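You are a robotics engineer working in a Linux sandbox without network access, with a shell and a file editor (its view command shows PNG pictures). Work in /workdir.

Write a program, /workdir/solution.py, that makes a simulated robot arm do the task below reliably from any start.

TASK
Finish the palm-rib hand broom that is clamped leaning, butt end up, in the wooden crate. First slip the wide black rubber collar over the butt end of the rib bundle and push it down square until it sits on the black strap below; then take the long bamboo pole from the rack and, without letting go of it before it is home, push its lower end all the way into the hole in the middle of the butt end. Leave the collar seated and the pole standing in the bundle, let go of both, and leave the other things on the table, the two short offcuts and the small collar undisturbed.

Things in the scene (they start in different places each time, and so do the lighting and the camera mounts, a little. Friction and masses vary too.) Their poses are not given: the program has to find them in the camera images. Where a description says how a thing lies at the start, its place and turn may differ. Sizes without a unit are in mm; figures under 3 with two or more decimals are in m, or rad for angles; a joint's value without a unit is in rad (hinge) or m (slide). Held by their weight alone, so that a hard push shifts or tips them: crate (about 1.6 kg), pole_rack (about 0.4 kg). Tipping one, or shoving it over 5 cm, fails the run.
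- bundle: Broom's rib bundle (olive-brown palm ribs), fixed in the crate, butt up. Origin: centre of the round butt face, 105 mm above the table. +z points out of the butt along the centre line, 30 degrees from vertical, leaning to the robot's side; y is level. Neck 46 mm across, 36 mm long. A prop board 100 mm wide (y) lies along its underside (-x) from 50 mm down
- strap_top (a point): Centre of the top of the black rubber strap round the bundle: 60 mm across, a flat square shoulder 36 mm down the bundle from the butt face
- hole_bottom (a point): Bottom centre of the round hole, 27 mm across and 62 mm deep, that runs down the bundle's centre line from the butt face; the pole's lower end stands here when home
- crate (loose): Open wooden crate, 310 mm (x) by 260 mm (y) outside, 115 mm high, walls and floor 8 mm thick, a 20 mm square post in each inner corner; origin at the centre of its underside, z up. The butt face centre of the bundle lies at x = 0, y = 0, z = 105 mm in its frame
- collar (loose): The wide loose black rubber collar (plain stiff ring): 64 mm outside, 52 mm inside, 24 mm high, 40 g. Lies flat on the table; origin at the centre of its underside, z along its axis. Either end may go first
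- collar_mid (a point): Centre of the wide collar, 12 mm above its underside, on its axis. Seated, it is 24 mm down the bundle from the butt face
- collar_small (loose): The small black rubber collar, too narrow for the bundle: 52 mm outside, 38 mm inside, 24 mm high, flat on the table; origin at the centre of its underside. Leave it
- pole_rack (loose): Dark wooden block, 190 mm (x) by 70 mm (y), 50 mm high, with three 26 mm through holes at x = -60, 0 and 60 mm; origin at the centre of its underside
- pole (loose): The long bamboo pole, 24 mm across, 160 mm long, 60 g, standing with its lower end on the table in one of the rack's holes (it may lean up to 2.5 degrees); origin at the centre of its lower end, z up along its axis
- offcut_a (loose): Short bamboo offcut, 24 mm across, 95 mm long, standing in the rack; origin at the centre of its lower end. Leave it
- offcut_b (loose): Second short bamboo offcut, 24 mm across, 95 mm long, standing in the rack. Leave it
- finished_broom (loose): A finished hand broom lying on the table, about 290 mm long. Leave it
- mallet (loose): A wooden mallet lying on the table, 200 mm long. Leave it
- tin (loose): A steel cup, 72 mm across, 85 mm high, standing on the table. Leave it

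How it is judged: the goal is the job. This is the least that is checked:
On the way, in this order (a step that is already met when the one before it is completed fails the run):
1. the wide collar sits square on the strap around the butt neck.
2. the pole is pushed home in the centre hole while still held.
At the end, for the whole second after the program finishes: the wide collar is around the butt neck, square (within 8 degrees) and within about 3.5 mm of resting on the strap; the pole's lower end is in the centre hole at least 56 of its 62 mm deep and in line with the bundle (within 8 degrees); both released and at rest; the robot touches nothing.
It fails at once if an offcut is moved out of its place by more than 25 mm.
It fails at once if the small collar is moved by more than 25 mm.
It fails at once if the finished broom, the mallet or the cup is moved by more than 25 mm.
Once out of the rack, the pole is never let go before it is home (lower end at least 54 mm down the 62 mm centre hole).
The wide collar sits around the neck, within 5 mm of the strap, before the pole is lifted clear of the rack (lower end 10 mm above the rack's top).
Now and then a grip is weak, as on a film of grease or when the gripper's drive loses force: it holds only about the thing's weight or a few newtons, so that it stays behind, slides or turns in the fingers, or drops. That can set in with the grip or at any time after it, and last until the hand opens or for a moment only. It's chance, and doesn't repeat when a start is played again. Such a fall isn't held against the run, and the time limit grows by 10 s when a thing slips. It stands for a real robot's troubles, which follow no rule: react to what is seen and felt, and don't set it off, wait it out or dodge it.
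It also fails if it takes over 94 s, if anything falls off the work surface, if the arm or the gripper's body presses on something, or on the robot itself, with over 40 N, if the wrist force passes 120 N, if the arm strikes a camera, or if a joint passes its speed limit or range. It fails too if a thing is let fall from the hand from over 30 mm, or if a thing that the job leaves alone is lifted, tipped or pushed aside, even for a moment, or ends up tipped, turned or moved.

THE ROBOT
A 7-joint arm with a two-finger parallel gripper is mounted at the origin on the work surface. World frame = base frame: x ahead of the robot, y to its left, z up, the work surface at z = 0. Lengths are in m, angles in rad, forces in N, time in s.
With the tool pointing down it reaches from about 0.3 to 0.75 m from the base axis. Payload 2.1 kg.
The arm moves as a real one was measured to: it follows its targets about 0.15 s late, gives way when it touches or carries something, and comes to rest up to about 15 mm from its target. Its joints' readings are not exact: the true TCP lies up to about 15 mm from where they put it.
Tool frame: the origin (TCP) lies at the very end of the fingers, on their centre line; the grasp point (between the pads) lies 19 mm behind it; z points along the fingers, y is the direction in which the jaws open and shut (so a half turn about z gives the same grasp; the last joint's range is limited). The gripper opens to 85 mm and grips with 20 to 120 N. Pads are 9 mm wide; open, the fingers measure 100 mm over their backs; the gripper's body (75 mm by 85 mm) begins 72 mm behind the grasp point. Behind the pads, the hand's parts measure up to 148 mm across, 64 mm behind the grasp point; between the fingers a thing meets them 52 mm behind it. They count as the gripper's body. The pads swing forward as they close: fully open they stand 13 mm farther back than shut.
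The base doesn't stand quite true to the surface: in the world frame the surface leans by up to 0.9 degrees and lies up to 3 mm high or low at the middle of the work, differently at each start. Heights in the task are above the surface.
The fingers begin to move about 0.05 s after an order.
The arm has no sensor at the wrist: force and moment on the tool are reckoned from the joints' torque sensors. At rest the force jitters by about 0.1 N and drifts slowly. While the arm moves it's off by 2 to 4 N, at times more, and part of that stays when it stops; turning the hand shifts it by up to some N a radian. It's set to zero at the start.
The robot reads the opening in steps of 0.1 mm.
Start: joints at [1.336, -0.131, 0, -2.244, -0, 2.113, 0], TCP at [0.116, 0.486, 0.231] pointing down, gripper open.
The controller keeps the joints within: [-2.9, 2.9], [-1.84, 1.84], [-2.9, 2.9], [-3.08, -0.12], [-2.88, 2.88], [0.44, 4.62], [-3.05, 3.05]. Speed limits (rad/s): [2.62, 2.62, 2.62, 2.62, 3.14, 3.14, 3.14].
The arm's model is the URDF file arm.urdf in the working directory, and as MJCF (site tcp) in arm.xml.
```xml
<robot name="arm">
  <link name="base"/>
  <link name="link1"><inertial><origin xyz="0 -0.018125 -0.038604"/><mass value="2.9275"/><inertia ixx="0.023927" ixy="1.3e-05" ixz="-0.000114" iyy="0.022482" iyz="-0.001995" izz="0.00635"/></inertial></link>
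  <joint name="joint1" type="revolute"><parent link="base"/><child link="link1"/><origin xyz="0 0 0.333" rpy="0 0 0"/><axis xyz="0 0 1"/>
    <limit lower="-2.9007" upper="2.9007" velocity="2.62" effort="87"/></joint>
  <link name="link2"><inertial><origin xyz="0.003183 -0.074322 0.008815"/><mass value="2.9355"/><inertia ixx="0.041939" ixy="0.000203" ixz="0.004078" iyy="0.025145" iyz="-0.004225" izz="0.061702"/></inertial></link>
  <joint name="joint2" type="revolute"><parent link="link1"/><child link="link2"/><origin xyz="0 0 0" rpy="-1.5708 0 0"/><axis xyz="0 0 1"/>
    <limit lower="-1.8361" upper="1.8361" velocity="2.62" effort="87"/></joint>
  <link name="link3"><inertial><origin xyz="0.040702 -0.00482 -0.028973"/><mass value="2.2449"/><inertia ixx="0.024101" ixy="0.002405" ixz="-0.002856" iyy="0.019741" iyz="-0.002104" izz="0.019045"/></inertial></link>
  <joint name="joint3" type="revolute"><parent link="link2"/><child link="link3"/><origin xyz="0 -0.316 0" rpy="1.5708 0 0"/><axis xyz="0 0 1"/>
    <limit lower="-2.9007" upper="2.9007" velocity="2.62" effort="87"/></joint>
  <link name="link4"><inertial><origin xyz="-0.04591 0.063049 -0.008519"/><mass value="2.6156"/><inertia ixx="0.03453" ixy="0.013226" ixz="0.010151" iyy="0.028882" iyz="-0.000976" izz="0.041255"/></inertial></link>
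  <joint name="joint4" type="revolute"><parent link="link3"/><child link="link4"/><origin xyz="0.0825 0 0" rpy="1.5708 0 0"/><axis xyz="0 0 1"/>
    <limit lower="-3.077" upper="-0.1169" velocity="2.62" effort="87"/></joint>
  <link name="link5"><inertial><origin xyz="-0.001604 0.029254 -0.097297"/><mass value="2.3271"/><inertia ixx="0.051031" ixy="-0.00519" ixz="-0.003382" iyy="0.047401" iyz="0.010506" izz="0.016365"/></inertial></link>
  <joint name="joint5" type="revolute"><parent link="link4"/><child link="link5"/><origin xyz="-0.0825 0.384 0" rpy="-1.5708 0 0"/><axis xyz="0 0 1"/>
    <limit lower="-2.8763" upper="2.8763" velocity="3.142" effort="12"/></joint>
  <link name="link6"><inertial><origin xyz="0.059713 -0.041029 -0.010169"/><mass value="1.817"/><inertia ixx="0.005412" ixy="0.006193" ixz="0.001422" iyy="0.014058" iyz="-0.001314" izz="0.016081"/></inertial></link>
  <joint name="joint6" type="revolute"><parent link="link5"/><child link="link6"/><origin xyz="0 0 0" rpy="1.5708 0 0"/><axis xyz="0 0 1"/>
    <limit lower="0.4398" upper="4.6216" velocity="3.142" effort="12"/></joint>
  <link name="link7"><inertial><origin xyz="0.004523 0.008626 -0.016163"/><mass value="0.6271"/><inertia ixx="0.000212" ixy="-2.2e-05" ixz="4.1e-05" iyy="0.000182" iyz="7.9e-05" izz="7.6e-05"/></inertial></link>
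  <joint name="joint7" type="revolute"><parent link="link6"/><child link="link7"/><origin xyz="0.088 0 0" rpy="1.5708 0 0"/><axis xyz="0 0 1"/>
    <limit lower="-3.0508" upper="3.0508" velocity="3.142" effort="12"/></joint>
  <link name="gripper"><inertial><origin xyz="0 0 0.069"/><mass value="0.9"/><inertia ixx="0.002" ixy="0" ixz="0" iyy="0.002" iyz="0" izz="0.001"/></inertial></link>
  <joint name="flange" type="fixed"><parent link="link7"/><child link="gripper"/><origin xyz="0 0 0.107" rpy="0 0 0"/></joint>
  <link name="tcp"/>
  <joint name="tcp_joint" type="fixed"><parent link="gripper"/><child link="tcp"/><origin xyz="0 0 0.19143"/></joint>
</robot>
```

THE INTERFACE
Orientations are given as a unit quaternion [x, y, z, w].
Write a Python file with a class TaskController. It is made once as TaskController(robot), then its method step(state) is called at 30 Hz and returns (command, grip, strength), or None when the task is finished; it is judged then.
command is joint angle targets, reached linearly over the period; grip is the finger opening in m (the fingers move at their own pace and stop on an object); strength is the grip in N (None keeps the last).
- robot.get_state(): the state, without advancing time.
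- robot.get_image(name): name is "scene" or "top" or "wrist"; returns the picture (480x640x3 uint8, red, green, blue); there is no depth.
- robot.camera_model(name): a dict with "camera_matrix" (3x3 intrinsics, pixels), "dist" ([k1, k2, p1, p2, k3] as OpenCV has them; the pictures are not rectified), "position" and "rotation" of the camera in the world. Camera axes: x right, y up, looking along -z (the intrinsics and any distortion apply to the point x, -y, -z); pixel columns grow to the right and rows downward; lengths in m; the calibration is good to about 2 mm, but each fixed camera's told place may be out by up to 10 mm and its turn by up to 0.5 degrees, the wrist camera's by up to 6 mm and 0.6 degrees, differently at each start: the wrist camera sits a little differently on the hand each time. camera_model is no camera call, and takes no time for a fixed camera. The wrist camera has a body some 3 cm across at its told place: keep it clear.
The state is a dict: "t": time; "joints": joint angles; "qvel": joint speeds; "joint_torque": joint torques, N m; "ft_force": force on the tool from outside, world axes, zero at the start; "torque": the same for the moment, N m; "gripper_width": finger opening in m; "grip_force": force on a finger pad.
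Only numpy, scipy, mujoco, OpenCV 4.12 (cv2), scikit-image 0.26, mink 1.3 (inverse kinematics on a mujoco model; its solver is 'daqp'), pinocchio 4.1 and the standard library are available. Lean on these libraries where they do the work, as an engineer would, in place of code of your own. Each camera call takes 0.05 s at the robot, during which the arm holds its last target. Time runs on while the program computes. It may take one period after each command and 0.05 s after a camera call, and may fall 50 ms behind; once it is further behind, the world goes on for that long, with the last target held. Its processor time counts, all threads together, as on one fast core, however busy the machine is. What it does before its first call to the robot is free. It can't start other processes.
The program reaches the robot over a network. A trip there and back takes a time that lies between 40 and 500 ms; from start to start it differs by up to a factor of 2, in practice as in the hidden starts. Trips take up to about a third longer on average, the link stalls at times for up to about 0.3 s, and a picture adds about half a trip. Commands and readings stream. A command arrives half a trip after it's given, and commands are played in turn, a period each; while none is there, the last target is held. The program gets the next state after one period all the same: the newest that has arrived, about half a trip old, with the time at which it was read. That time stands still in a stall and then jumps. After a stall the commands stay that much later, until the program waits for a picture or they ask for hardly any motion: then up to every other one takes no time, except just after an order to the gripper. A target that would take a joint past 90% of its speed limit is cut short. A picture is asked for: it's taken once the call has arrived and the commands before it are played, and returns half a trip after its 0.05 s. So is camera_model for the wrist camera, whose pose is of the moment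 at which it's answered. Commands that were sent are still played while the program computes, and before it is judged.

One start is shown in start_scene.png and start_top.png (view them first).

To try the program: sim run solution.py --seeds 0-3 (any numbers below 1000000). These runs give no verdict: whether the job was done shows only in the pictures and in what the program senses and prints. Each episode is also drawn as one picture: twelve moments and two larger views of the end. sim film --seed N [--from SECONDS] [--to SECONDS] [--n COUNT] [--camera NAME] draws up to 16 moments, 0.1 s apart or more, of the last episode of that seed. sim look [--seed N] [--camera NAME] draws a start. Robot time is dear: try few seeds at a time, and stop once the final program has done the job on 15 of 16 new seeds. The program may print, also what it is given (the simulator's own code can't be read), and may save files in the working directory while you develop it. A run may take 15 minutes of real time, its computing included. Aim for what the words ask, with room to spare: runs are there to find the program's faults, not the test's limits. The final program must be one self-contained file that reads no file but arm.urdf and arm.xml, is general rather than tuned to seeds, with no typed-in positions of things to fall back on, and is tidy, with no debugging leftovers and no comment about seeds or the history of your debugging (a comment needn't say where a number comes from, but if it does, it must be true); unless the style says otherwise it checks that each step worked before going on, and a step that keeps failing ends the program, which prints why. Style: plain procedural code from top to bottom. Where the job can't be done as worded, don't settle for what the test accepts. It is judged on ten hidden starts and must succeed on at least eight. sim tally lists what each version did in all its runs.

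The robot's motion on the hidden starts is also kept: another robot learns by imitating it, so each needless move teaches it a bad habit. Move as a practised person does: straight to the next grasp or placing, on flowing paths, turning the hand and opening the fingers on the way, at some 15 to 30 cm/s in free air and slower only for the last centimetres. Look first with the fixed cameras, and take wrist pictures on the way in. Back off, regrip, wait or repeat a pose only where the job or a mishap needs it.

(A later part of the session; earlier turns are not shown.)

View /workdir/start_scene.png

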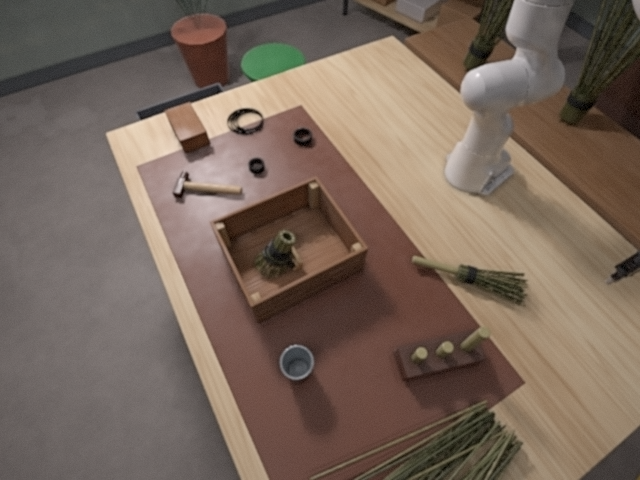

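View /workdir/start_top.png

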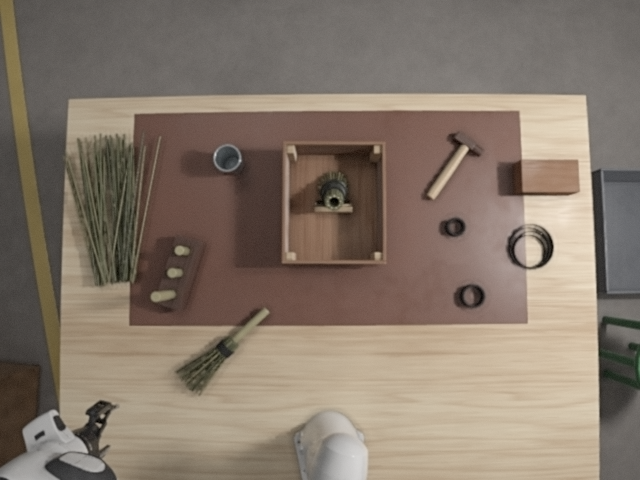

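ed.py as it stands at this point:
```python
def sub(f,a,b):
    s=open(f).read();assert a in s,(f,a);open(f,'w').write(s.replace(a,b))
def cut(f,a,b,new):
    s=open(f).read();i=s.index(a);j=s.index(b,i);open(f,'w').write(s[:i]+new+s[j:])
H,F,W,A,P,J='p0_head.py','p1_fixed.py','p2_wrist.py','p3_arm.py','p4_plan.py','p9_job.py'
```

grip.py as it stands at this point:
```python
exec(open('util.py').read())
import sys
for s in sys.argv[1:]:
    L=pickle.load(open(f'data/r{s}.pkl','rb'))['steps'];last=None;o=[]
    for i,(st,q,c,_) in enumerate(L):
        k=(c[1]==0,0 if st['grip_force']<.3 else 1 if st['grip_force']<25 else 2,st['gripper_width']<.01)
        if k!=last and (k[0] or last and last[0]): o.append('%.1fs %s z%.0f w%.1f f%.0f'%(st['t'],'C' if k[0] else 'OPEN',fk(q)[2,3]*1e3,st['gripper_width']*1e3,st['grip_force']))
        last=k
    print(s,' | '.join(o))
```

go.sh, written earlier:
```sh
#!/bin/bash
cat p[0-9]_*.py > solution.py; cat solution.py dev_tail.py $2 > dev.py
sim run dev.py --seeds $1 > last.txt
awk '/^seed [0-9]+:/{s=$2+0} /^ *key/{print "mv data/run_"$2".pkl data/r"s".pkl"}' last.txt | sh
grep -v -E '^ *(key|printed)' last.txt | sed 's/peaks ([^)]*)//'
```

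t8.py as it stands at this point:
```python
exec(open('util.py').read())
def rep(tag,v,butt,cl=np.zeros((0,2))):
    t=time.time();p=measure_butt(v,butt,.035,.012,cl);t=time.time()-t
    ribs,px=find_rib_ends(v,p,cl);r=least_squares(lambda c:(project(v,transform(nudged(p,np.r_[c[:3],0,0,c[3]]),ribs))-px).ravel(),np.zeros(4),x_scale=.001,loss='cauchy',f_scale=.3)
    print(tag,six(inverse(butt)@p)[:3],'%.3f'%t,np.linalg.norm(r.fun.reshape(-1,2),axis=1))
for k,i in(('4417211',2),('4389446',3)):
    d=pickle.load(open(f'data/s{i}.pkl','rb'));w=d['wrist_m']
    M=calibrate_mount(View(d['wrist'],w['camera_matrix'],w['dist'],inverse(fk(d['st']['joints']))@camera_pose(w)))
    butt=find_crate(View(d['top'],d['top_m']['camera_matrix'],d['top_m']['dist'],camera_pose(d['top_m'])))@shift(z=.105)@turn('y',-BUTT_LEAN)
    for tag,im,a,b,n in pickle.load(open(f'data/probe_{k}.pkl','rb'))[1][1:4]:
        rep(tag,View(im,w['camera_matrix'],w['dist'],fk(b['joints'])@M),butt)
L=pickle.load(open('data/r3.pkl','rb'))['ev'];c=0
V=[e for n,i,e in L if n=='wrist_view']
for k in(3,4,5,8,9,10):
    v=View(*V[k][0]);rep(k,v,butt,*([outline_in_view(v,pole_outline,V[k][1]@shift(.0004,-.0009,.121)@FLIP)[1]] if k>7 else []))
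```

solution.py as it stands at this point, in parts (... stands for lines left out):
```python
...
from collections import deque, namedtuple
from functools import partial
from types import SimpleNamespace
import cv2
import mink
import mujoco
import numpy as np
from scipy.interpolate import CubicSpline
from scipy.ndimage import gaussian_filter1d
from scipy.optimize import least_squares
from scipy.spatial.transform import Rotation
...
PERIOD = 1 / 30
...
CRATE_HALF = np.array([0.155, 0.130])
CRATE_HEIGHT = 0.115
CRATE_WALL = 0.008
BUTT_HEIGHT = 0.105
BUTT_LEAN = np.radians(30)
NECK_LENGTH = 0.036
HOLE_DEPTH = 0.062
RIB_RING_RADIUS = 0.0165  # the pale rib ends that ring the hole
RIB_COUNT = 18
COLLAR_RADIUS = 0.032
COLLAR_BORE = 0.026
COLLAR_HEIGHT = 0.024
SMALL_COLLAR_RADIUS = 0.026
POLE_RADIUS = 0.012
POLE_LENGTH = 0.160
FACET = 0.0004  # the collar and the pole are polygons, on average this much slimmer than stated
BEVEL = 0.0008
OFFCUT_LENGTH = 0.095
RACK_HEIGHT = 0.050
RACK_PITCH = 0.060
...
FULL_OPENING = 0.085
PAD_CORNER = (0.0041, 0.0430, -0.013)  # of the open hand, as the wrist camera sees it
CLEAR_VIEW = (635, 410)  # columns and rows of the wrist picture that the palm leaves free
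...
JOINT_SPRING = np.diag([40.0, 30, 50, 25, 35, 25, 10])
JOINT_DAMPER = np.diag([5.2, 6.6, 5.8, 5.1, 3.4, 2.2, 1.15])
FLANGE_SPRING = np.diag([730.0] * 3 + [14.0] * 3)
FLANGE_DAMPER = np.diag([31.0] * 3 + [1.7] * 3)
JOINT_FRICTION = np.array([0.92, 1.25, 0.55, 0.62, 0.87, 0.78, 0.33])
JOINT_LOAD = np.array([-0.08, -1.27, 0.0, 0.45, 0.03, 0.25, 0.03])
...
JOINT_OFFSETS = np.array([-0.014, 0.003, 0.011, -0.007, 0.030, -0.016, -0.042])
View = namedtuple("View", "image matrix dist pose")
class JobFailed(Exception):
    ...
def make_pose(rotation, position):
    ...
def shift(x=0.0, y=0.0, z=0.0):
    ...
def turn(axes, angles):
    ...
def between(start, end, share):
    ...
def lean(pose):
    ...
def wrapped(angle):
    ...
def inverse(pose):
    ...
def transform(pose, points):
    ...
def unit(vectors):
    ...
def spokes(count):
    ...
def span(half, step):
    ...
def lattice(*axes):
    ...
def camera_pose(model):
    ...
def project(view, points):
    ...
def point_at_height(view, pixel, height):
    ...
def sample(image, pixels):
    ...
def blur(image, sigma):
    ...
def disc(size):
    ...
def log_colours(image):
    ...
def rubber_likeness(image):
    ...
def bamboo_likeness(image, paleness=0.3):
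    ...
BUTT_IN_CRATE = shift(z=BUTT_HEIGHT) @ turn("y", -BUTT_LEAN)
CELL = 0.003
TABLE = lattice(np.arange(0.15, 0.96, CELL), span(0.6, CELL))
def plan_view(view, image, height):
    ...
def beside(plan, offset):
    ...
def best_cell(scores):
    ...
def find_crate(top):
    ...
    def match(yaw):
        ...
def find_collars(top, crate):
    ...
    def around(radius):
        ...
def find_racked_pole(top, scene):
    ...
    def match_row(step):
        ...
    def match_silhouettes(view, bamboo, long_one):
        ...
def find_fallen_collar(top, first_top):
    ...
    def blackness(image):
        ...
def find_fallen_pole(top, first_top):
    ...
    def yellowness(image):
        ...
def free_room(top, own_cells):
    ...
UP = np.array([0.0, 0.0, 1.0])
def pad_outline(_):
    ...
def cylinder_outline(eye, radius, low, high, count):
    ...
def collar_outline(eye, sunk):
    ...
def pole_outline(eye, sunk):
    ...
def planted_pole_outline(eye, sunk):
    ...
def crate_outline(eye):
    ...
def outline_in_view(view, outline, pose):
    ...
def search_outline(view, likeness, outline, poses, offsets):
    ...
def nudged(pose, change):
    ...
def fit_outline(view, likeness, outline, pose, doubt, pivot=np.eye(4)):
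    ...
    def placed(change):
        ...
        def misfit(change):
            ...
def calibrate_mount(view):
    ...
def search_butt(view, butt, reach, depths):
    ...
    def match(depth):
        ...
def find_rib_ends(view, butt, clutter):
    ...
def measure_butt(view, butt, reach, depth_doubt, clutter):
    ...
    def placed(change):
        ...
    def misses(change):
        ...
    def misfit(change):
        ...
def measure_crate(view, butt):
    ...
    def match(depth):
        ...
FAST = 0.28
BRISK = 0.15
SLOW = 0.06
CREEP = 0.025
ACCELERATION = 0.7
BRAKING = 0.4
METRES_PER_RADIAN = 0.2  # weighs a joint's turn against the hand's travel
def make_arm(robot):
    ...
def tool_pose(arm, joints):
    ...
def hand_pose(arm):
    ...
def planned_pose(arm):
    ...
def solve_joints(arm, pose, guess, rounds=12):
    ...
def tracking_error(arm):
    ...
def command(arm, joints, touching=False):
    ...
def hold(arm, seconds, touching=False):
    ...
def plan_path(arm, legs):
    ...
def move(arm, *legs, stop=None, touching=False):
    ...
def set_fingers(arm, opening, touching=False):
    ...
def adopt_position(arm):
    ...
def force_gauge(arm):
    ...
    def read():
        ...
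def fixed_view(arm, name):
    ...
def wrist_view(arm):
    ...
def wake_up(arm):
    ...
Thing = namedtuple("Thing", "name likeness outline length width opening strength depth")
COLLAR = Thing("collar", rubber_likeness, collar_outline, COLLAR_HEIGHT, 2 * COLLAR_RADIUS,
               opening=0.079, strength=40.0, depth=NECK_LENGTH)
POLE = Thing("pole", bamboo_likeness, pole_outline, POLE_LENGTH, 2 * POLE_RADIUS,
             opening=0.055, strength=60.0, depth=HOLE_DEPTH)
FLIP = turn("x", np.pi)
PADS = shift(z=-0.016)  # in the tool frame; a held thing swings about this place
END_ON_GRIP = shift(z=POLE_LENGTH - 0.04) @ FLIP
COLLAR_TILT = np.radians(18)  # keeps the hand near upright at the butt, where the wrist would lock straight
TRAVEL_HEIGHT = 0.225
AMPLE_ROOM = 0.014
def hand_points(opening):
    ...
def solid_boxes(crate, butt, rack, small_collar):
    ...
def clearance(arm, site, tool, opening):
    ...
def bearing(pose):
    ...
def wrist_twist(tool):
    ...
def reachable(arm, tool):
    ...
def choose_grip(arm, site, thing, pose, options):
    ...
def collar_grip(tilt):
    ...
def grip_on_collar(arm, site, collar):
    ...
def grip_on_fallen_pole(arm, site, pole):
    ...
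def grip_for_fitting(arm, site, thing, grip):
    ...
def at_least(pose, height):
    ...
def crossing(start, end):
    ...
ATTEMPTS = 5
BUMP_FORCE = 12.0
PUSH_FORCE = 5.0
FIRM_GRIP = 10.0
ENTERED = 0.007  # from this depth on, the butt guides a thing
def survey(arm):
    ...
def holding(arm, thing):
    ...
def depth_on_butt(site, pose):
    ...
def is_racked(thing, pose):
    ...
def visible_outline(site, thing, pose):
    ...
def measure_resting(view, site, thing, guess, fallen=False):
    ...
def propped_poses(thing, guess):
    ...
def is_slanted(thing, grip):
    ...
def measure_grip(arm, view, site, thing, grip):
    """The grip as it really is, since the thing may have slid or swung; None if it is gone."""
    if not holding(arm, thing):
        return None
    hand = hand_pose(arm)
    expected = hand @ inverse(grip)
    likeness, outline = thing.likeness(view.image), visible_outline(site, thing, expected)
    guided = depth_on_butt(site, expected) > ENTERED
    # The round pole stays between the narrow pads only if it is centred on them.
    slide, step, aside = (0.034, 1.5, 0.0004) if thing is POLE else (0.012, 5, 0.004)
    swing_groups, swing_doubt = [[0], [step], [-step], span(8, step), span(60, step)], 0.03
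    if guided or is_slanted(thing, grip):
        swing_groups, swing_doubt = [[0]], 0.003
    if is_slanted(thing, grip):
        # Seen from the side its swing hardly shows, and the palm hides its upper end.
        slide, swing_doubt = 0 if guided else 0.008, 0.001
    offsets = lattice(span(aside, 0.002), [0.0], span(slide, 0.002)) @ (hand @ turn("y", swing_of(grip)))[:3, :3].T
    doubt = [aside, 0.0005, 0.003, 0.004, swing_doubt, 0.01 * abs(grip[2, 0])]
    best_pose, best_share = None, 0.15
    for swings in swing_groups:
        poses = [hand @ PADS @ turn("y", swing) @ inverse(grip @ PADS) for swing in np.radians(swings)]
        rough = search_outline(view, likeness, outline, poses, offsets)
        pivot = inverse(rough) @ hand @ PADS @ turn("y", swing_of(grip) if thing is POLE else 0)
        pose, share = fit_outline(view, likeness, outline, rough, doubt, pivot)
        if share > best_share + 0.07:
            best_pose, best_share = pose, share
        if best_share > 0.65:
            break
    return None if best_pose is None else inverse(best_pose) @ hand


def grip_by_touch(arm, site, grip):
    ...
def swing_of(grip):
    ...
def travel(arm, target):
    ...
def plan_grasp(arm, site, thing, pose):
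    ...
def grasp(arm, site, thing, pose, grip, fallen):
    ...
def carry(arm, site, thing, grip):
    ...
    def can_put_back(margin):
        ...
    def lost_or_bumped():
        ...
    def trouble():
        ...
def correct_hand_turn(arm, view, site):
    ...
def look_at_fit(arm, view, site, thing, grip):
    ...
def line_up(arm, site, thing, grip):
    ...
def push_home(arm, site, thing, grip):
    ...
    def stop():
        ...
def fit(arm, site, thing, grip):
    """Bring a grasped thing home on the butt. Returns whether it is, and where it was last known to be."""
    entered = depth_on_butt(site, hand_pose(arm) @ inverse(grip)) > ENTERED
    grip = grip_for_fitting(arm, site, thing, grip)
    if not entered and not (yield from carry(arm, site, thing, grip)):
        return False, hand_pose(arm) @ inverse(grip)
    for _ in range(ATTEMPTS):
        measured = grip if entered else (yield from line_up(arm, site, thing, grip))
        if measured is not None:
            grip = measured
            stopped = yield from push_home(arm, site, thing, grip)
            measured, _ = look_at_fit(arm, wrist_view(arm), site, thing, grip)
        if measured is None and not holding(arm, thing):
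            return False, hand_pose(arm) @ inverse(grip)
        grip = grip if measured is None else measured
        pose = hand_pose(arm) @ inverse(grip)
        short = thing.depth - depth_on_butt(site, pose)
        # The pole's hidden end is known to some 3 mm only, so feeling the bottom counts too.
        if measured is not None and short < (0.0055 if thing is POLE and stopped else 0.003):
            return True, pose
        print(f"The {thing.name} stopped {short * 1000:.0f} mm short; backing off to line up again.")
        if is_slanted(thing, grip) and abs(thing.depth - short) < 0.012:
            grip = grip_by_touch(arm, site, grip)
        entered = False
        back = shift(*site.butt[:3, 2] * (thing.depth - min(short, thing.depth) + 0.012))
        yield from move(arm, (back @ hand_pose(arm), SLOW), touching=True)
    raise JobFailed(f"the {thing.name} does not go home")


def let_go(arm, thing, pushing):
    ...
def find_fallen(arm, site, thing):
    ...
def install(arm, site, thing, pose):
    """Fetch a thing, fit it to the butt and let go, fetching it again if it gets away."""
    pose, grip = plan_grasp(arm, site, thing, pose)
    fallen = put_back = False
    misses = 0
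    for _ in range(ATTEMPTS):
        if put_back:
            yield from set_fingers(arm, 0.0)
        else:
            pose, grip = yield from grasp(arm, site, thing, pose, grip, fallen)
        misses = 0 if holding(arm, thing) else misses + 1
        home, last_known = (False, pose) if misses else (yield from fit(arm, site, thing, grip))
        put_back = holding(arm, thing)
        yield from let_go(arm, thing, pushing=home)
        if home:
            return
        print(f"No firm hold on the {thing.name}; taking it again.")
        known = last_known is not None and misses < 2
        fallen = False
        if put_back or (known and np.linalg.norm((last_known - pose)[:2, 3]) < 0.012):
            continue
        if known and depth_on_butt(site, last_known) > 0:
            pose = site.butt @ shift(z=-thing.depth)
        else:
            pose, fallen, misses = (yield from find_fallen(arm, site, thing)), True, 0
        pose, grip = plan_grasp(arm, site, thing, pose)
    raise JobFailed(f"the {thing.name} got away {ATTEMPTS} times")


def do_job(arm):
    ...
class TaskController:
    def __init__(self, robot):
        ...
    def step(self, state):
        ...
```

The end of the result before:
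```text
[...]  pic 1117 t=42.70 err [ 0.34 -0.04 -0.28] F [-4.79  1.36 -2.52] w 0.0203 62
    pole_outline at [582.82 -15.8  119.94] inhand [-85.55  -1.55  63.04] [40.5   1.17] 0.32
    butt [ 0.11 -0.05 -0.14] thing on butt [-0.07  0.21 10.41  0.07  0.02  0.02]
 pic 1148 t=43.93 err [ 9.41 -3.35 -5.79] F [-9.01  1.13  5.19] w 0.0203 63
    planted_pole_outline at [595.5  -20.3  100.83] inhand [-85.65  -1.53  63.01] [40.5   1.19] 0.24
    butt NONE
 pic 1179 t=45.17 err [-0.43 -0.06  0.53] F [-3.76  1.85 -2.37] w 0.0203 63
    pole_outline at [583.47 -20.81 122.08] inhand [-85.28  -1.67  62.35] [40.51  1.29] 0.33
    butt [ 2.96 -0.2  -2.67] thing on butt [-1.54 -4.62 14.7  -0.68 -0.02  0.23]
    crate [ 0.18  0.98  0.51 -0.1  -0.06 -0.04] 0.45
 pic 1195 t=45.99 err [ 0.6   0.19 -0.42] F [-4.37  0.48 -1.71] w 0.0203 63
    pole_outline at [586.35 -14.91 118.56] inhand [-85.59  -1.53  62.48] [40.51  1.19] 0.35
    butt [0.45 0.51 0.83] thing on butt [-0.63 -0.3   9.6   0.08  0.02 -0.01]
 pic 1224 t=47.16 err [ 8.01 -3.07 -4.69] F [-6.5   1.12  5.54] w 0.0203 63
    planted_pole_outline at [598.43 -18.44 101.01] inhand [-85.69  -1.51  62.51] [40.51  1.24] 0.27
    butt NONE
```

```bash
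cd /workdir && cat > e3.py <<'EOF'
from ed import *
sub(J,"None, 0.15\n","None, 0.1\n")
sub(J,"best_share + 0.07","best_share + 0.05")
cut(J,'''    for _ in range(ATTEMPTS):
        measured = grip if entered''','''        entered = False
        back =''','''    for _ in range(ATTEMPTS):
        stopped = False
        measured = grip if entered else (yield from line_up(arm, site, thing, grip))
        if measured is not None:
            grip = measured
            stopped = yield from push_home(arm, site, thing, grip)
            measured, _ = look_at_fit(arm, wrist_view(arm), site, thing, grip)
        grip = grip if measured is None else measured
        pose = hand_pose(arm) @ inverse(grip)
        if not holding(arm, thing):
            return False, pose
        short = thing.depth - depth_on_butt(site, pose)
        # The pole's hidden end is known to some 3 mm only, so feeling the bottom counts too.
        if measured is not None and short < (0.0055 if thing is POLE and stopped else 0.003):
            return True, pose
        print(f"The {thing.name} is {short * 1000:.0f} mm short; backing off to line up again.")
        if stopped and is_slanted(thing, grip) and abs(thing.depth - short) < 0.015:
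            grip = grip_by_touch(arm, site, grip)
''')
EOF
python3 e3.py && ./go.sh 9-10 f2.py && python3 show.py 0 9 10 | grep -v -E 'collar_outline|crate'
```

```text
seed 9: ran (42.64 s, 0.94 s of it while the program computed)
  : {'wrist_N': 11.34, 'joint_speed': 0.47}
    No firm hold on the pole; taking it again.
    The pole is 64 mm short; backing off to line up again.
    Done: the collar is seated and the pole stands in the bundle.
seed 10: ran (33.27 s, 0.82 s of it while the program computed)
  : {'wrist_N': 12.26, 'joint_speed': 0.41}
    No firm hold on the pole; taking it again.
    No firm hold on the pole; taking it again.
    Stopped: the pole cannot be fitted the way it is held.
seed 9 drawn, picture: /workdir/pics/film_39_9.png
seed 10 drawn, picture: /workdir/pics/film_39_10.png
2 run
seed 9
 pic 134 t=5.76 err [-1.57 -0.22 -1.15] F [-2.65 -1.77 -0.62] w 0.0850 0
 pic 255 t=9.99 err [-1.5   1.03  0.06] F [-3.   -1.84 -1.37] w 0.0622 43
    butt [-10.01  -4.18   2.68] thing on butt [ 3.97  0.32 31.3   0.06 -0.39 -0.03]
 pic 308 t=12.05 err [-1.45  0.16 -5.45] F [-8.91 -2.65  3.49] w 0.0622 44
    butt [0.09 0.13 0.05] thing on butt [  0.19  -0.19 -36.33  -0.11  -0.07  -0.1 ]
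 pic 415 t=15.91 err [ 0.25  0.08 -0.31] F [-3.22  0.77 -0.4 ] w 0.0790 0
    pole_outline at [496.52 394.06   9.34] inhand [ 12.57  -3.31 161.  ] [-0.35  0.38] 0.71
 pic 693 t=25.93 err [-0.28 -0.8  -0.79] F [-0.8   0.33 -1.22] w 0.0550 0
    pole_outline at [540.3  117.5   17.85] inhand [-102.97   -0.82  190.44] [45.52  1.47] 0.84
 pic 920 t=33.88 err [-0.09  0.63 -0.42] F [-4.41  1.73 -1.96] w 0.0205 59
    pole_outline at [573.08 -21.5  126.22] inhand [-91.3   -0.33  42.69] [46.94  0.53] 0.30
    butt [1.23 0.16 0.51] thing on butt [-1.47  1.02 19.37  0.03 -0.31  0.09]
 pic 950 t=35.16 err [ 5.61 -1.12 -4.25] F [-8.74  1.47  3.98] w 0.0205 59
    pole_outline at [585.5  -18.48 113.19] inhand [-90.95  -0.32  42.29] [46.94  0.64] 0.43
    butt [0.53 0.83 0.23] thing on butt [ 0.48 -1.24  1.81 -0.22 -0.16  0.14]
 pic 973 t=36.13 err [-1.51 -0.45  0.72] F [-4.59  2.24 -4.15] w 0.0205 59
    pole_outline at [581.41 -20.91 120.82] inhand [-91.19  -0.91  44.79] [46.27  0.91] 0.32
    butt [-0.33  0.33  0.83] thing on butt [ 1.01 -3.87  9.67 -1.52  0.13  0.12]
 pic 988 t=37.07 err [ 1.94  0.73 -0.36] F [-3.42  2.09 -2.88] w 0.0205 59
    pole_outline at [578.75 -16.46 122.57] inhand [-91.    -1.02  44.32] [46.27  0.99] 0.32
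    butt [-0.34 -0.68 -0.8 ] thing on butt [-0.43  1.23 13.09  0.38 -0.12 -0.02]
 pic 1056 t=39.54 err [ 3.72 -0.41 -7.84] F [-9.39  4.55  6.86] w 0.0205 60
    planted_pole_outline at [618.15 -13.26  59.36] inhand [-91.01  -0.82  44.29] [46.27  0.88] 0.16
    butt [ 0.35 -0.48  0.15] thing on butt [  1.81   3.54 -61.55  -0.24   0.03   0.25]
seed 10
 pic 132 t=5.94 err [-0.02 -2.31  1.19] F [-0.44  0.64  0.04] w 0.0850 0
 pic 260 t=10.47 err [-1.04  1.51 -0.42] F [ 0.38  1.75 -0.85] w 0.0622 43
    butt [ 0.28 -1.05 -1.5 ] thing on butt [-7.77 -1.52 34.69 -0.01 -0.34  0.18]
 pic 319 t=12.96 err [-2.56 -0.83 -8.67] F [-6.78  1.45 10.16] w 0.0622 44
    butt [-0.5  -0.24  1.56] thing on butt [  0.6    1.13 -36.37   0.18  -0.01  -0.02]
 pic 408 t=16.23 err [ 0.59 -0.2   0.01] F [-0.9  -0.78  0.38] w 0.0790 0
    pole_outline at [547.94 354.16   9.85] inhand [ -8.93   6.72 160.14] [ 0.77 -0.01] 0.96
 pic 750 t=28.57 err [-0.01 -0.67 -0.81] F [ 1.16 -1.37  1.2 ] w 0.0550 0
    pole_outline at [716.02 234.02  21.31] inhand [-107.33    1.3   144.66] [55.24 -1.21] 1.00
```

View /workdir/pics/film_39_10.png

```bash
cd /workdir && cat t10.py util.py; python3 grip.py 10
```

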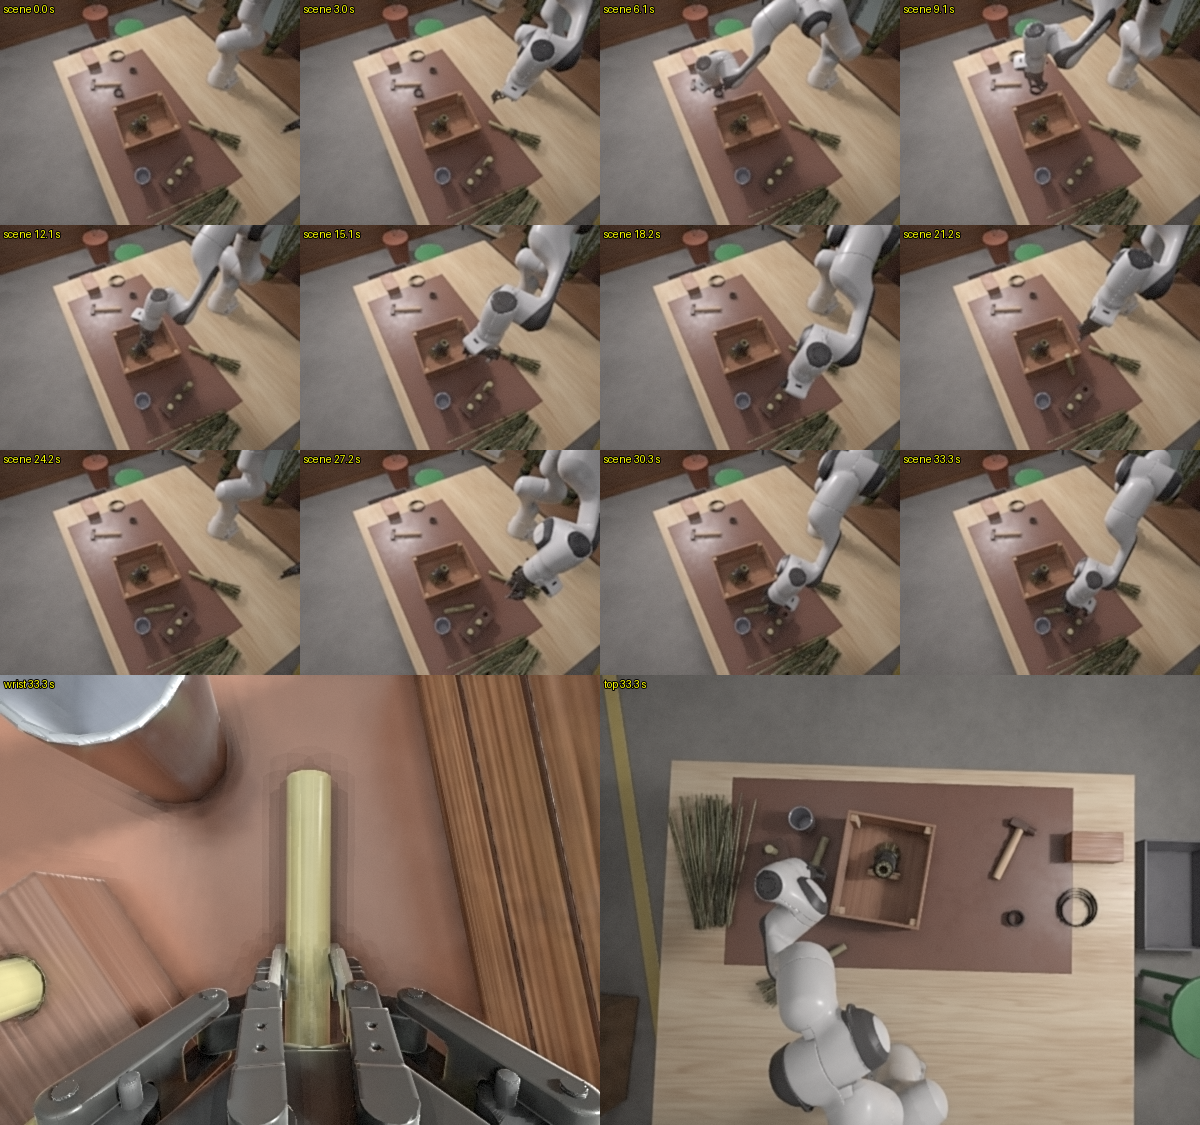

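```text
exec(open('util.py').read())
O=[]
for i in range(36):
    d=pickle.load(open(f'data/s{min(i,11)}.pkl','rb'))
    if i>11: d['top']=cv2.imread(f'pics/look_{i-4}.png')[...,::-1].copy(); d['scene']=d['top'];d['scene_m']=d['top_m']
    arm=make_arm(SimpleNamespace(camera_model=lambda n:d[n+'_m'],get_image=lambda n:d[n],get_state=lambda:arm.state));arm.state=dict(d['st']);wake_up(arm)
    site,col,pole=survey(arm);t=time.time();_,g=plan_grasp(arm,site,COLLAR,col);t=time.time()-t
    Q=[];dts=[]
    def run(gen):
        t=time.time()
        for c in gen: dts.append(time.time()-t);arm.state['joints']=arm.plan[-1];Q.append(arm.plan[-1]);t=time.time()
    tool=col@g;sp=[]
    try:
        for th,p in((COLLAR,col),(POLE,pole)):
            _,g=plan_grasp(arm,site,th,p);run(travel(arm,p@g@shift(z=-.1)));run(move(arm,(p@g,.1)));arm.state['gripper_width']=th.width
            g=grip_for_fitting(arm,site,th,g);sp.append(six(g@FLIP)[5].round());run(carry(arm,site,th,g));run(push_home(arm,site,th,g))
    except JobFailed as e: print(e)
    Q=np.array(Q)
    print(i,len(site.boxes)>13 and (site.boxes[5][0]-col)[:2,3],six(tool@FLIP)[3:].round(),'clr %.0f'%(clearance(arm,site,tool,.079)*1e3),'%.2f %.3f'%(t,max(dts)),np.array(sp),len(Q),Q.min(0)[2:],Q.max(0)[2:],'v%.2f a%.1f'%(abs(np.diff(Q,axis=0)).max()*30,abs(np.diff(Q,2,axis=0)).max()*900))
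    room=free_room(site.top,np.linalg.norm(TABLE-col[:2,3],axis=2)<.039);im=site.top.image.copy()
    px=np.int32(project(site.top,np.c_[TABLE[room==0],np.full((room==0).sum(),.015)]).round());im[px[:,1].clip(0,479),px[:,0].clip(0,639),1]=200
    O.append(draw(site.top._replace(image=im),project(site.top,np.vstack([transform(tool,hand_points(.079)[:12]),site.boxes[5][0][:3,3]])),170,240,project(site.top,col[:3,3])))
sheet(O,9)
import glob,pickle,time
for f in sorted(glob.glob('p[0-9]_*.py')): exec(open(f).read())
np.set_printoptions(precision=2,suppress=True,linewidth=220)
_m=mujoco.MjModel.from_xml_path('arm.xml');_D=mujoco.MjData(_m)
def fk(q):
    _D.qpos[:]=q;mujoco.mj_kinematics(_m,_D);return make_pose(_D.site_xmat[0].reshape(3,3),_D.site_xpos[0])
def six(T): return np.r_[T[:3,3]*1e3,np.degrees(Rotation.from_matrix(T[:3,:3]).as_rotvec())]
def draw(view,pix,size=160,out=480,c=None):
    c=np.round((pix.min(0)+pix.max(0))/2) if c is None else c
    s=out/size
    im=cv2.warpAffine(view.image[...,::-1],np.float32([[s,0,out/2-c[0]*s],[0,s,out/2-c[1]*s]]),(out,out),flags=cv2.INTER_CUBIC)
    for p in pix: cv2.circle(im,tuple(np.int32(((p-c)*s+out/2)*16).tolist()),18,(0,0,255),-1,cv2.LINE_AA,4)
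    return im
def sheet(O,n,name='m.png'):
    O=O+[O[0]*0]*(-len(O)%n);cv2.imwrite(name,np.vstack([np.hstack(O[i:i+n]) for i in range(0,len(O),n)]))
10 6.9s C z3 w79.0 f0 | 7.3s C z3 w64.4 f9 | 7.3s C z3 w62.5 f42 | 13.1s OPEN z80 w62.2 f44 | 17.1s C z131 w55.0 f0 | 17.5s C z131 w22.1 f59 | 17.8s C z143 w23.7 f6 | 18.4s OPEN z131 w24.0 f1 | 18.8s C z131 w53.5 f0 | 19.2s C z131 w22.1 f59 | 20.6s OPEN z302 w22.1 f59 | 20.8s C z308 w22.1 f59 | 20.9s C z308 w28.0 f0 | 21.2s C z308 w5.4 f0 | 21.4s OPEN z308 w0.0 f0 | 31.2s C z4 w55.0 f0 | 31.4s C z4 w55.0 f3 | 31.7s C z4 w22.0 f32
```

```bash
cd /workdir && cat > t15.py <<'EOF'
exec(open('util.py').read())
for i in range(0,12,2):
    d=pickle.load(open(f'data/s{i}.pkl','rb'))
    arm=make_arm(SimpleNamespace(camera_model=lambda n:d[n+'_m'],get_image=lambda n:d[n],get_state=lambda:arm.state));arm.state=dict(d['st']);wake_up(arm)
    site,col,pole=survey(arm)
    print(i,six(site.butt))
    for sl in (45,55,65,75,85):
        g=shift(z=.115)@turn('y',-np.radians(sl))@shift(z=-.008)@FLIP
        g=turn("z", np.arctan2(-g[0, 1], -g[1, 1])) @ g
        o=[]
        for sp in range(-180,180,15):
            s=turn('z',np.radians(sp))@g
            home, entry = (site.butt @ shift(z=z) @ s for z in (-.072, 0.1))
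            l=np.degrees(lean(home@FLIP))
            if l<85: o.append('%d:l%d c%d %d%d'%(sp,l,clearance(arm,site,home,.055)*1e3,reachable(arm,home),reachable(arm,entry)))
        print('  ',sl,' | '.join(o))
EOF
python3 t15.py
```

```text
0 [573.    78.   105.    -3.01 -29.9  -11.24]
   45 -180:l15 c42 11 | -165:l17 c41 00 | -150:l23 c40 00 | -135:l30 c39 10 | -120:l37 c40 11 | -105:l45 c41 11 | -90:l52 c42 11 | -75:l58 c32 11 | -60:l64 c21 11 | -45:l68 c7 11 | -30:l72 c4 11 | -15:l74 c15 11 | 0:l75 c17 11 | 15:l74 c10 11 | 30:l72 c2 10 | 45:l68 c8 11 | 60:l64 c21 11 | 75:l58 c32 11 | 90:l52 c42 11 | 105:l45 c41 11 | 120:l37 c40 11 | 135:l30 c39 11 | 150:l23 c40 11 | 165:l17 c41 11
   55 -180:l25 c41 11 | -165:l26 c41 00 | -150:l31 c40 00 | -135:l38 c39 00 | -120:l45 c40 11 | -105:l52 c38 11 | -90:l60 c34 11 | -75:l67 c24 11 | -60:l73 c0 11 | -45:l78 c0 11 | -30:l81 c0 11 | -15:l84 c0 11 | 15:l84 c0 10 | 30:l81 c0 10 | 45:l78 c0 10 | 60:l73 c11 11 | 75:l67 c26 11 | 90:l60 c34 11 | 105:l52 c38 11 | 120:l45 c40 11 | 135:l38 c39 11 | 150:l31 c40 11 | 165:l26 c41 11
   65 -180:l35 c41 11 | -165:l36 c41 00 | -150:l40 c40 00 | -135:l46 c39 00 | -120:l53 c32 11 | -105:l61 c26 11 | -90:l68 c17 11 | -75:l75 c8 11 | -60:l81 c0 11 | 60:l81 c0 11 | 75:l75 c8 11 | 90:l68 c17 11 | 105:l61 c26 11 | 120:l53 c32 11 | 135:l46 c39 11 | 150:l40 c40 11 | 165:l36 c41 11
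   75 -180:l45 c41 11 | -165:l46 c41 00 | -150:l50 c40 00 | -135:l55 c32 00 | -120:l62 c21 11 | -105:l69 c11 11 | -90:l77 c2 11 | -75:l84 c0 11 | 75:l84 c0 11 | 90:l77 c2 11 | 105:l69 c11 11 | 120:l62 c21 11 | 135:l55 c32 11 | 150:l50 c40 11 | 165:l46 c41 11
   85 -180:l55 c40 01 | -165:l56 c34 00 | -150:l59 c24 00 | -135:l64 c9 00 | -120:l71 c4 00 | -105:l78 c0 11 | 105:l78 c0 11 | 120:l71 c10 11 | 135:l64 c16 11 | 150:l59 c29 11 | 165:l56 c37 11
2 [549.    -3.   105.    -2.49 -29.93  -9.28]
   45 -180:l15 c42 00 | -165:l17 c41 00 | -150:l23 c40 00 | -135:l30 c39 11 | -120:l37 c40 11 | -105:l45 c41 11 | -90:l52 c42 11 | -75:l58 c32 11 | -60:l64 c21 11 | -45:l68 c8 11 | -30:l72 c6 11 | -15:l74 c15 11 | 0:l75 c20 11 | 15:l74 c13 00 | 30:l72 c2 11 | 45:l68 c9 11 | 60:l64 c21 11 | 75:l58 c32 11 | 90:l52 c42 11 | 105:l45 c41 11 | 120:l37 c40 11 | 135:l30 c39 11 | 150:l23 c40 11 | 165:l17 c41 11
   55 -180:l25 c41 00 | -165:l26 c41 00 | -150:l31 c40 00 | -135:l38 c39 11 | -120:l45 c40 11 | -105:l52 c38 11 | -90:l60 c34 11 | -75:l67 c26 11 | -60:l73 c1 11 | -45:l78 c0 11 | -30:l81 c0 11 | -15:l84 c0 10 | 15:l84 c0 10 | 30:l81 c0 10 | 45:l78 c0 10 | 60:l73 c12 11 | 75:l67 c26 11 | 90:l60 c34 11 | 105:l52 c38 11 | 120:l45 c40 11 | 135:l38 c39 11 | 150:l31 c40 11 | 165:l26 c41 11
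   65 -180:l35 c41 00 | -165:l36 c41 00 | -150:l40 c40 00 | -135:l46 c39 11 | -120:l53 c32 11 | -105:l61 c26 11 | -90:l68 c17 11 | -75:l75 c8 11 | -60:l81 c0 11 | 60:l81 c0 11 | 75:l75 c8 11 | 90:l68 c17 11 | 105:l61 c26 11 | 120:l53 c32 11 | 135:l46 c39 11 | 150:l40 c40 11 | 165:l36 c41 11
   75 -180:l45 c41 00 | -165:l46 c41 00 | -150:l50 c40 00 | -135:l55 c32 11 | -120:l62 c21 11 | -105:l69 c11 11 | -90:l77 c2 11 | -75:l84 c0 11 | 75:l84 c0 11 | 90:l77 c2 11 | 105:l69 c11 11 | 120:l62 c21 11 | 135:l55 c32 11 | 150:l50 c40 11 | 165:l46 c41 11
   85 -180:l55 c41 00 | -165:l56 c35 00 | -150:l59 c24 00 | -135:l64 c10 11 | -120:l71 c4 11 | -105:l78 c0 11 | 105:l78 c0 11 | 120:l71 c10 11 | 135:l64 c16 11 | 150:l59 c29 11 | 165:l56 c39 11
4 [ 624.   -129.    105.      2.23  -29.94    8.3 ]
   45 -180:l15 c42 11 | -165:l17 c41 11 | -150:l23 c40 11 | -135:l30 c39 11 | -120:l37 c40 11 | -105:l45 c41 11 | -90:l52 c42 11 | -75:l58 c32 11 | -60:l64 c21 11 | -45:l68 c11 11 | -30:l72 c9 11 | -15:l74 c15 01 | 0:l75 c21 11 | 15:l74 c15 11 | 30:l72 c8 11 | 45:l68 c12 11 | 60:l64 c21 11 | 75:l58 c32 11 | 90:l52 c42 11 | 105:l45 c41 11 | 120:l37 c40 11 | 135:l30 c39 00 | 150:l23 c40 00 | 165:l17 c41 00
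   55 -180:l25 c41 11 | -165:l26 c41 11 | -150:l31 c40 11 | -135:l38 c39 11 | -120:l45 c40 11 | -105:l52 c38 11 | -90:l60 c34 11 | -75:l67 c26 11 | -60:l73 c5 11 | -45:l78 c0 11 | -30:l81 c0 11 | -15:l84 c0 01 | 15:l84 c0 01 | 30:l81 c0 11 | 45:l78 c0 11 | 60:l73 c12 11 | 75:l67 c26 11 | 90:l60 c34 11 | 105:l52 c38 11 | 120:l45 c40 11 | 135:l38 c39 00 | 150:l31 c40 00 | 165:l26 c41 00
   65 -180:l35 c41 11 | -165:l36 c41 11 | -150:l40 c40 11 | -135:l46 c39 11 | -120:l53 c32 11 | -105:l61 c26 11 | -90:l68 c17 11 | -75:l75 c8 11 | -60:l81 c0 11 | 60:l81 c0 11 | 75:l75 c8 11 | 90:l68 c17 11 | 105:l61 c26 11 | 120:l53 c32 11 | 135:l46 c39 00 | 150:l40 c40 00 | 165:l36 c41 00
   75 -180:l45 c41 01 | -165:l46 c41 01 | -150:l50 c40 11 | -135:l55 c32 11 | -120:l62 c21 11 | -105:l69 c11 11 | -90:l77 c2 11 | -75:l84 c0 11 | 75:l84 c0 11 | 90:l77 c2 11 | 105:l69 c11 11 | 120:l62 c21 01 | 135:l55 c32 00 | 150:l50 c40 00 | 165:l46 c41 00
   85 -180:l55 c42 00 | -165:l56 c41 01 | -150:l59 c31 11 | -135:l64 c16 11 | -120:l71 c10 11 | -105:l78 c0 11 | 105:l78 c0 01 | 120:l71 c10 00 | 135:l64 c22 00 | 150:l59 c35 00 | 165:l56 c41 00
6 [678.    45.   105.    -0.79 -29.99  -2.93]
   45 -180:l15 c42 00 | -165:l17 c41 00 | -150:l23 c40 10 | -135:l30 c39 11 | -120:l37 c40 11 | -105:l45 c41 11 | -90:l52 c42 11 | -75:l58 c32 11 | -60:l64 c21 11 | -45:l68 c5 11 | -30:l72 c1 11 | -15:l74 c12 11 | 0:l75 c14 11 | 15:l74 c7 11 | 30:l72 c4 11 | 45:l68 c6 11 | 60:l64 c21 11 | 75:l58 c32 11 | 90:l52 c42 11 | 105:l45 c41 11 | 120:l37 c40 11 | 135:l30 c39 11 | 150:l23 c40 11 | 165:l17 c41 11
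   55 -180:l25 c41 00 | -165:l26 c41 00 | -150:l31 c40 00 | -135:l38 c39 11 | -120:l45 c40 11 | -105:l52 c38 11 | -90:l60 c34 11 | -75:l67 c22 11 | -60:l73 c0 11 | -45:l78 c0 11 | -30:l81 c0 11 | -15:l84 c0 11 | 15:l84 c0 11 | 30:l81 c0 11 | 45:l78 c0 11 | 60:l73 c10 11 | 75:l67 c26 11 | 90:l60 c34 11 | 105:l52 c38 11 | 120:l45 c40 11 | 135:l38 c39 11 | 150:l31 c40 11 | 165:l26 c41 11
   65 -180:l35 c41 00 | -165:l36 c41 00 | -150:l40 c40 00 | -135:l46 c39 01 | -120:l53 c32 11 | -105:l61 c26 11 | -90:l68 c17 11 | -75:l75 c8 11 | -60:l81 c0 11 | 60:l81 c0 11 | 75:l75 c8 11 | 90:l68 c17 11 | 105:l61 c26 11 | 120:l53 c32 11 | 135:l46 c39 11 | 150:l40 c40 11 | 165:l36 c41 01
   75 -180:l45 c41 00 | -165:l46 c41 00 | -150:l50 c40 00 | -135:l55 c32 01 | -120:l62 c21 01 | -105:l69 c11 11 | -90:l77 c2 11 | -75:l84 c0 11 | 75:l84 c0 11 | 90:l77 c2 11 | 105:l69 c11 11 | 120:l62 c21 11 | 135:l55 c32 01 | 150:l50 c40 01 | 165:l46 c41 00
   85 -180:l55 c40 00 | -165:l56 c35 00 | -150:l59 c26 00 | -135:l64 c11 00 | -120:l71 c6 01 | -105:l78 c0 01 | 105:l78 c0 11 | 120:l71 c9 11 | 135:l64 c18 01 | 150:l59 c30 00 | 165:l56 c38 00
8 [561.    54.   105.     1.7  -29.97   6.35]
   45 -180:l15 c42 00 | -165:l17 c41 00 | -150:l23 c40 11 | -135:l30 c39 11 | -120:l37 c40 11 | -105:l45 c41 11 | -90:l52 c42 11 | -75:l58 c32 11 | -60:l64 c21 11 | -45:l68 c5 11 | -30:l72 c3 11 | -15:l74 c14 11 | 0:l75 c17 00 | 15:l74 c11 11 | 30:l72 c3 11 | 45:l68 c6 11 | 60:l64 c21 11 | 75:l58 c32 11 | 90:l52 c42 11 | 105:l45 c41 11 | 120:l37 c40 11 | 135:l30 c39 11 | 150:l23 c40 11 | 165:l17 c41 00
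   55 -180:l25 c41 00 | -165:l26 c41 00 | -150:l31 c40 11 | -135:l38 c39 11 | -120:l45 c40 11 | -105:l52 c38 11 | -90:l60 c34 11 | -75:l67 c26 11 | -60:l73 c2 11 | -45:l78 c0 11 | -30:l81 c0 10 | -15:l84 c0 10 | 15:l84 c0 00 | 30:l81 c0 10 | 45:l78 c0 11 | 60:l73 c10 11 | 75:l67 c26 11 | 90:l60 c34 11 | 105:l52 c38 11 | 120:l45 c40 11 | 135:l38 c39 11 | 150:l31 c40 11 | 165:l26 c41 00
   65 -180:l35 c41 00 | -165:l36 c41 00 | -150:l40 c40 11 | -135:l46 c39 11 | -120:l53 c32 11 | -105:l61 c26 11 | -90:l68 c17 11 | -75:l75 c8 11 | -60:l81 c0 11 | 60:l81 c0 11 | 75:l75 c8 11 | 90:l68 c17 11 | 105:l61 c26 11 | 120:l53 c32 11 | 135:l46 c39 11 | 150:l40 c40 11 | 165:l36 c41 00
   75 -180:l45 c41 00 | -165:l46 c41 00 | -150:l50 c40 11 | -135:l55 c32 11 | -120:l62 c21 11 | -105:l69 c11 11 | -90:l77 c2 11 | -75:l84 c0 11 | 75:l84 c0 11 | 90:l77 c2 11 | 105:l69 c11 11 | 120:l62 c21 11 | 135:l55 c32 11 | 150:l50 c40 11 | 165:l46 c41 00
   85 -180:l55 c41 00 | -165:l56 c36 00 | -150:l59 c26 11 | -135:l64 c12 11 | -120:l71 c7 11 | -105:l78 c0 11 | 105:l78 c0 11 | 120:l71 c10 11 | 135:l64 c17 11 | 150:l59 c30 11 | 165:l56 c38 00
10 [603.    51.   105.    -2.09 -29.95  -7.82]
   45 -180:l15 c42 00 | -165:l17 c41 00 | -150:l23 c40 00 | -135:l30 c39 11 | -120:l37 c40 11 | -105:l45 c41 11 | -90:l52 c42 11 | -75:l58 c32 11 | -60:l64 c21 11 | -45:l68 c8 11 | -30:l72 c6 11 | -15:l74 c15 11 | 0:l75 c21 11 | 15:l74 c15 11 | 30:l72 c3 01 | 45:l68 c9 11 | 60:l64 c21 11 | 75:l58 c32 11 | 90:l52 c42 11 | 105:l45 c41 11 | 120:l37 c40 11 | 135:l30 c39 11 | 150:l23 c40 11 | 165:l17 c41 11
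   55 -180:l25 c41 00 | -165:l26 c41 00 | -150:l31 c40 00 | -135:l38 c39 11 | -120:l45 c40 11 | -105:l52 c38 11 | -90:l60 c34 11 | -75:l67 c26 11 | -60:l73 c5 11 | -45:l78 c0 11 | -30:l81 c0 11 | -15:l84 c0 11 | 15:l84 c0 10 | 30:l81 c0 00 | 45:l78 c0 11 | 60:l73 c11 11 | 75:l67 c26 11 | 90:l60 c34 11 | 105:l52 c38 11 | 120:l45 c40 11 | 135:l38 c39 11 | 150:l31 c40 11 | 165:l26 c41 11
   65 -180:l35 c41 00 | -165:l36 c41 00 | -150:l40 c40 00 | -135:l46 c39 11 | -120:l53 c32 11 | -105:l61 c26 11 | -90:l68 c17 11 | -75:l75 c8 11 | -60:l81 c0 11 | 60:l81 c0 11 | 75:l75 c8 11 | 90:l68 c17 11 | 105:l61 c26 11 | 120:l53 c32 11 | 135:l46 c39 11 | 150:l40 c40 11 | 165:l36 c41 11
   75 -180:l45 c41 00 | -165:l46 c41 00 | -150:l50 c40 00 | -135:l55 c32 10 | -120:l62 c21 11 | -105:l69 c11 11 | -90:l77 c2 11 | -75:l84 c0 11 | 75:l84 c0 11 | 90:l77 c2 11 | 105:l69 c11 11 | 120:l62 c21 11 | 135:l55 c32 11 | 150:l50 c40 11 | 165:l46 c41 11
   85 -180:l55 c42 00 | -165:l56 c38 00 | -150:l59 c28 00 | -135:l64 c13 00 | -120:l71 c8 01 | -105:l78 c0 11 | 105:l78 c0 11 | 120:l71 c10 11 | 135:l64 c16 11 | 150:l59 c30 11 | 165:l56 c40 01
```

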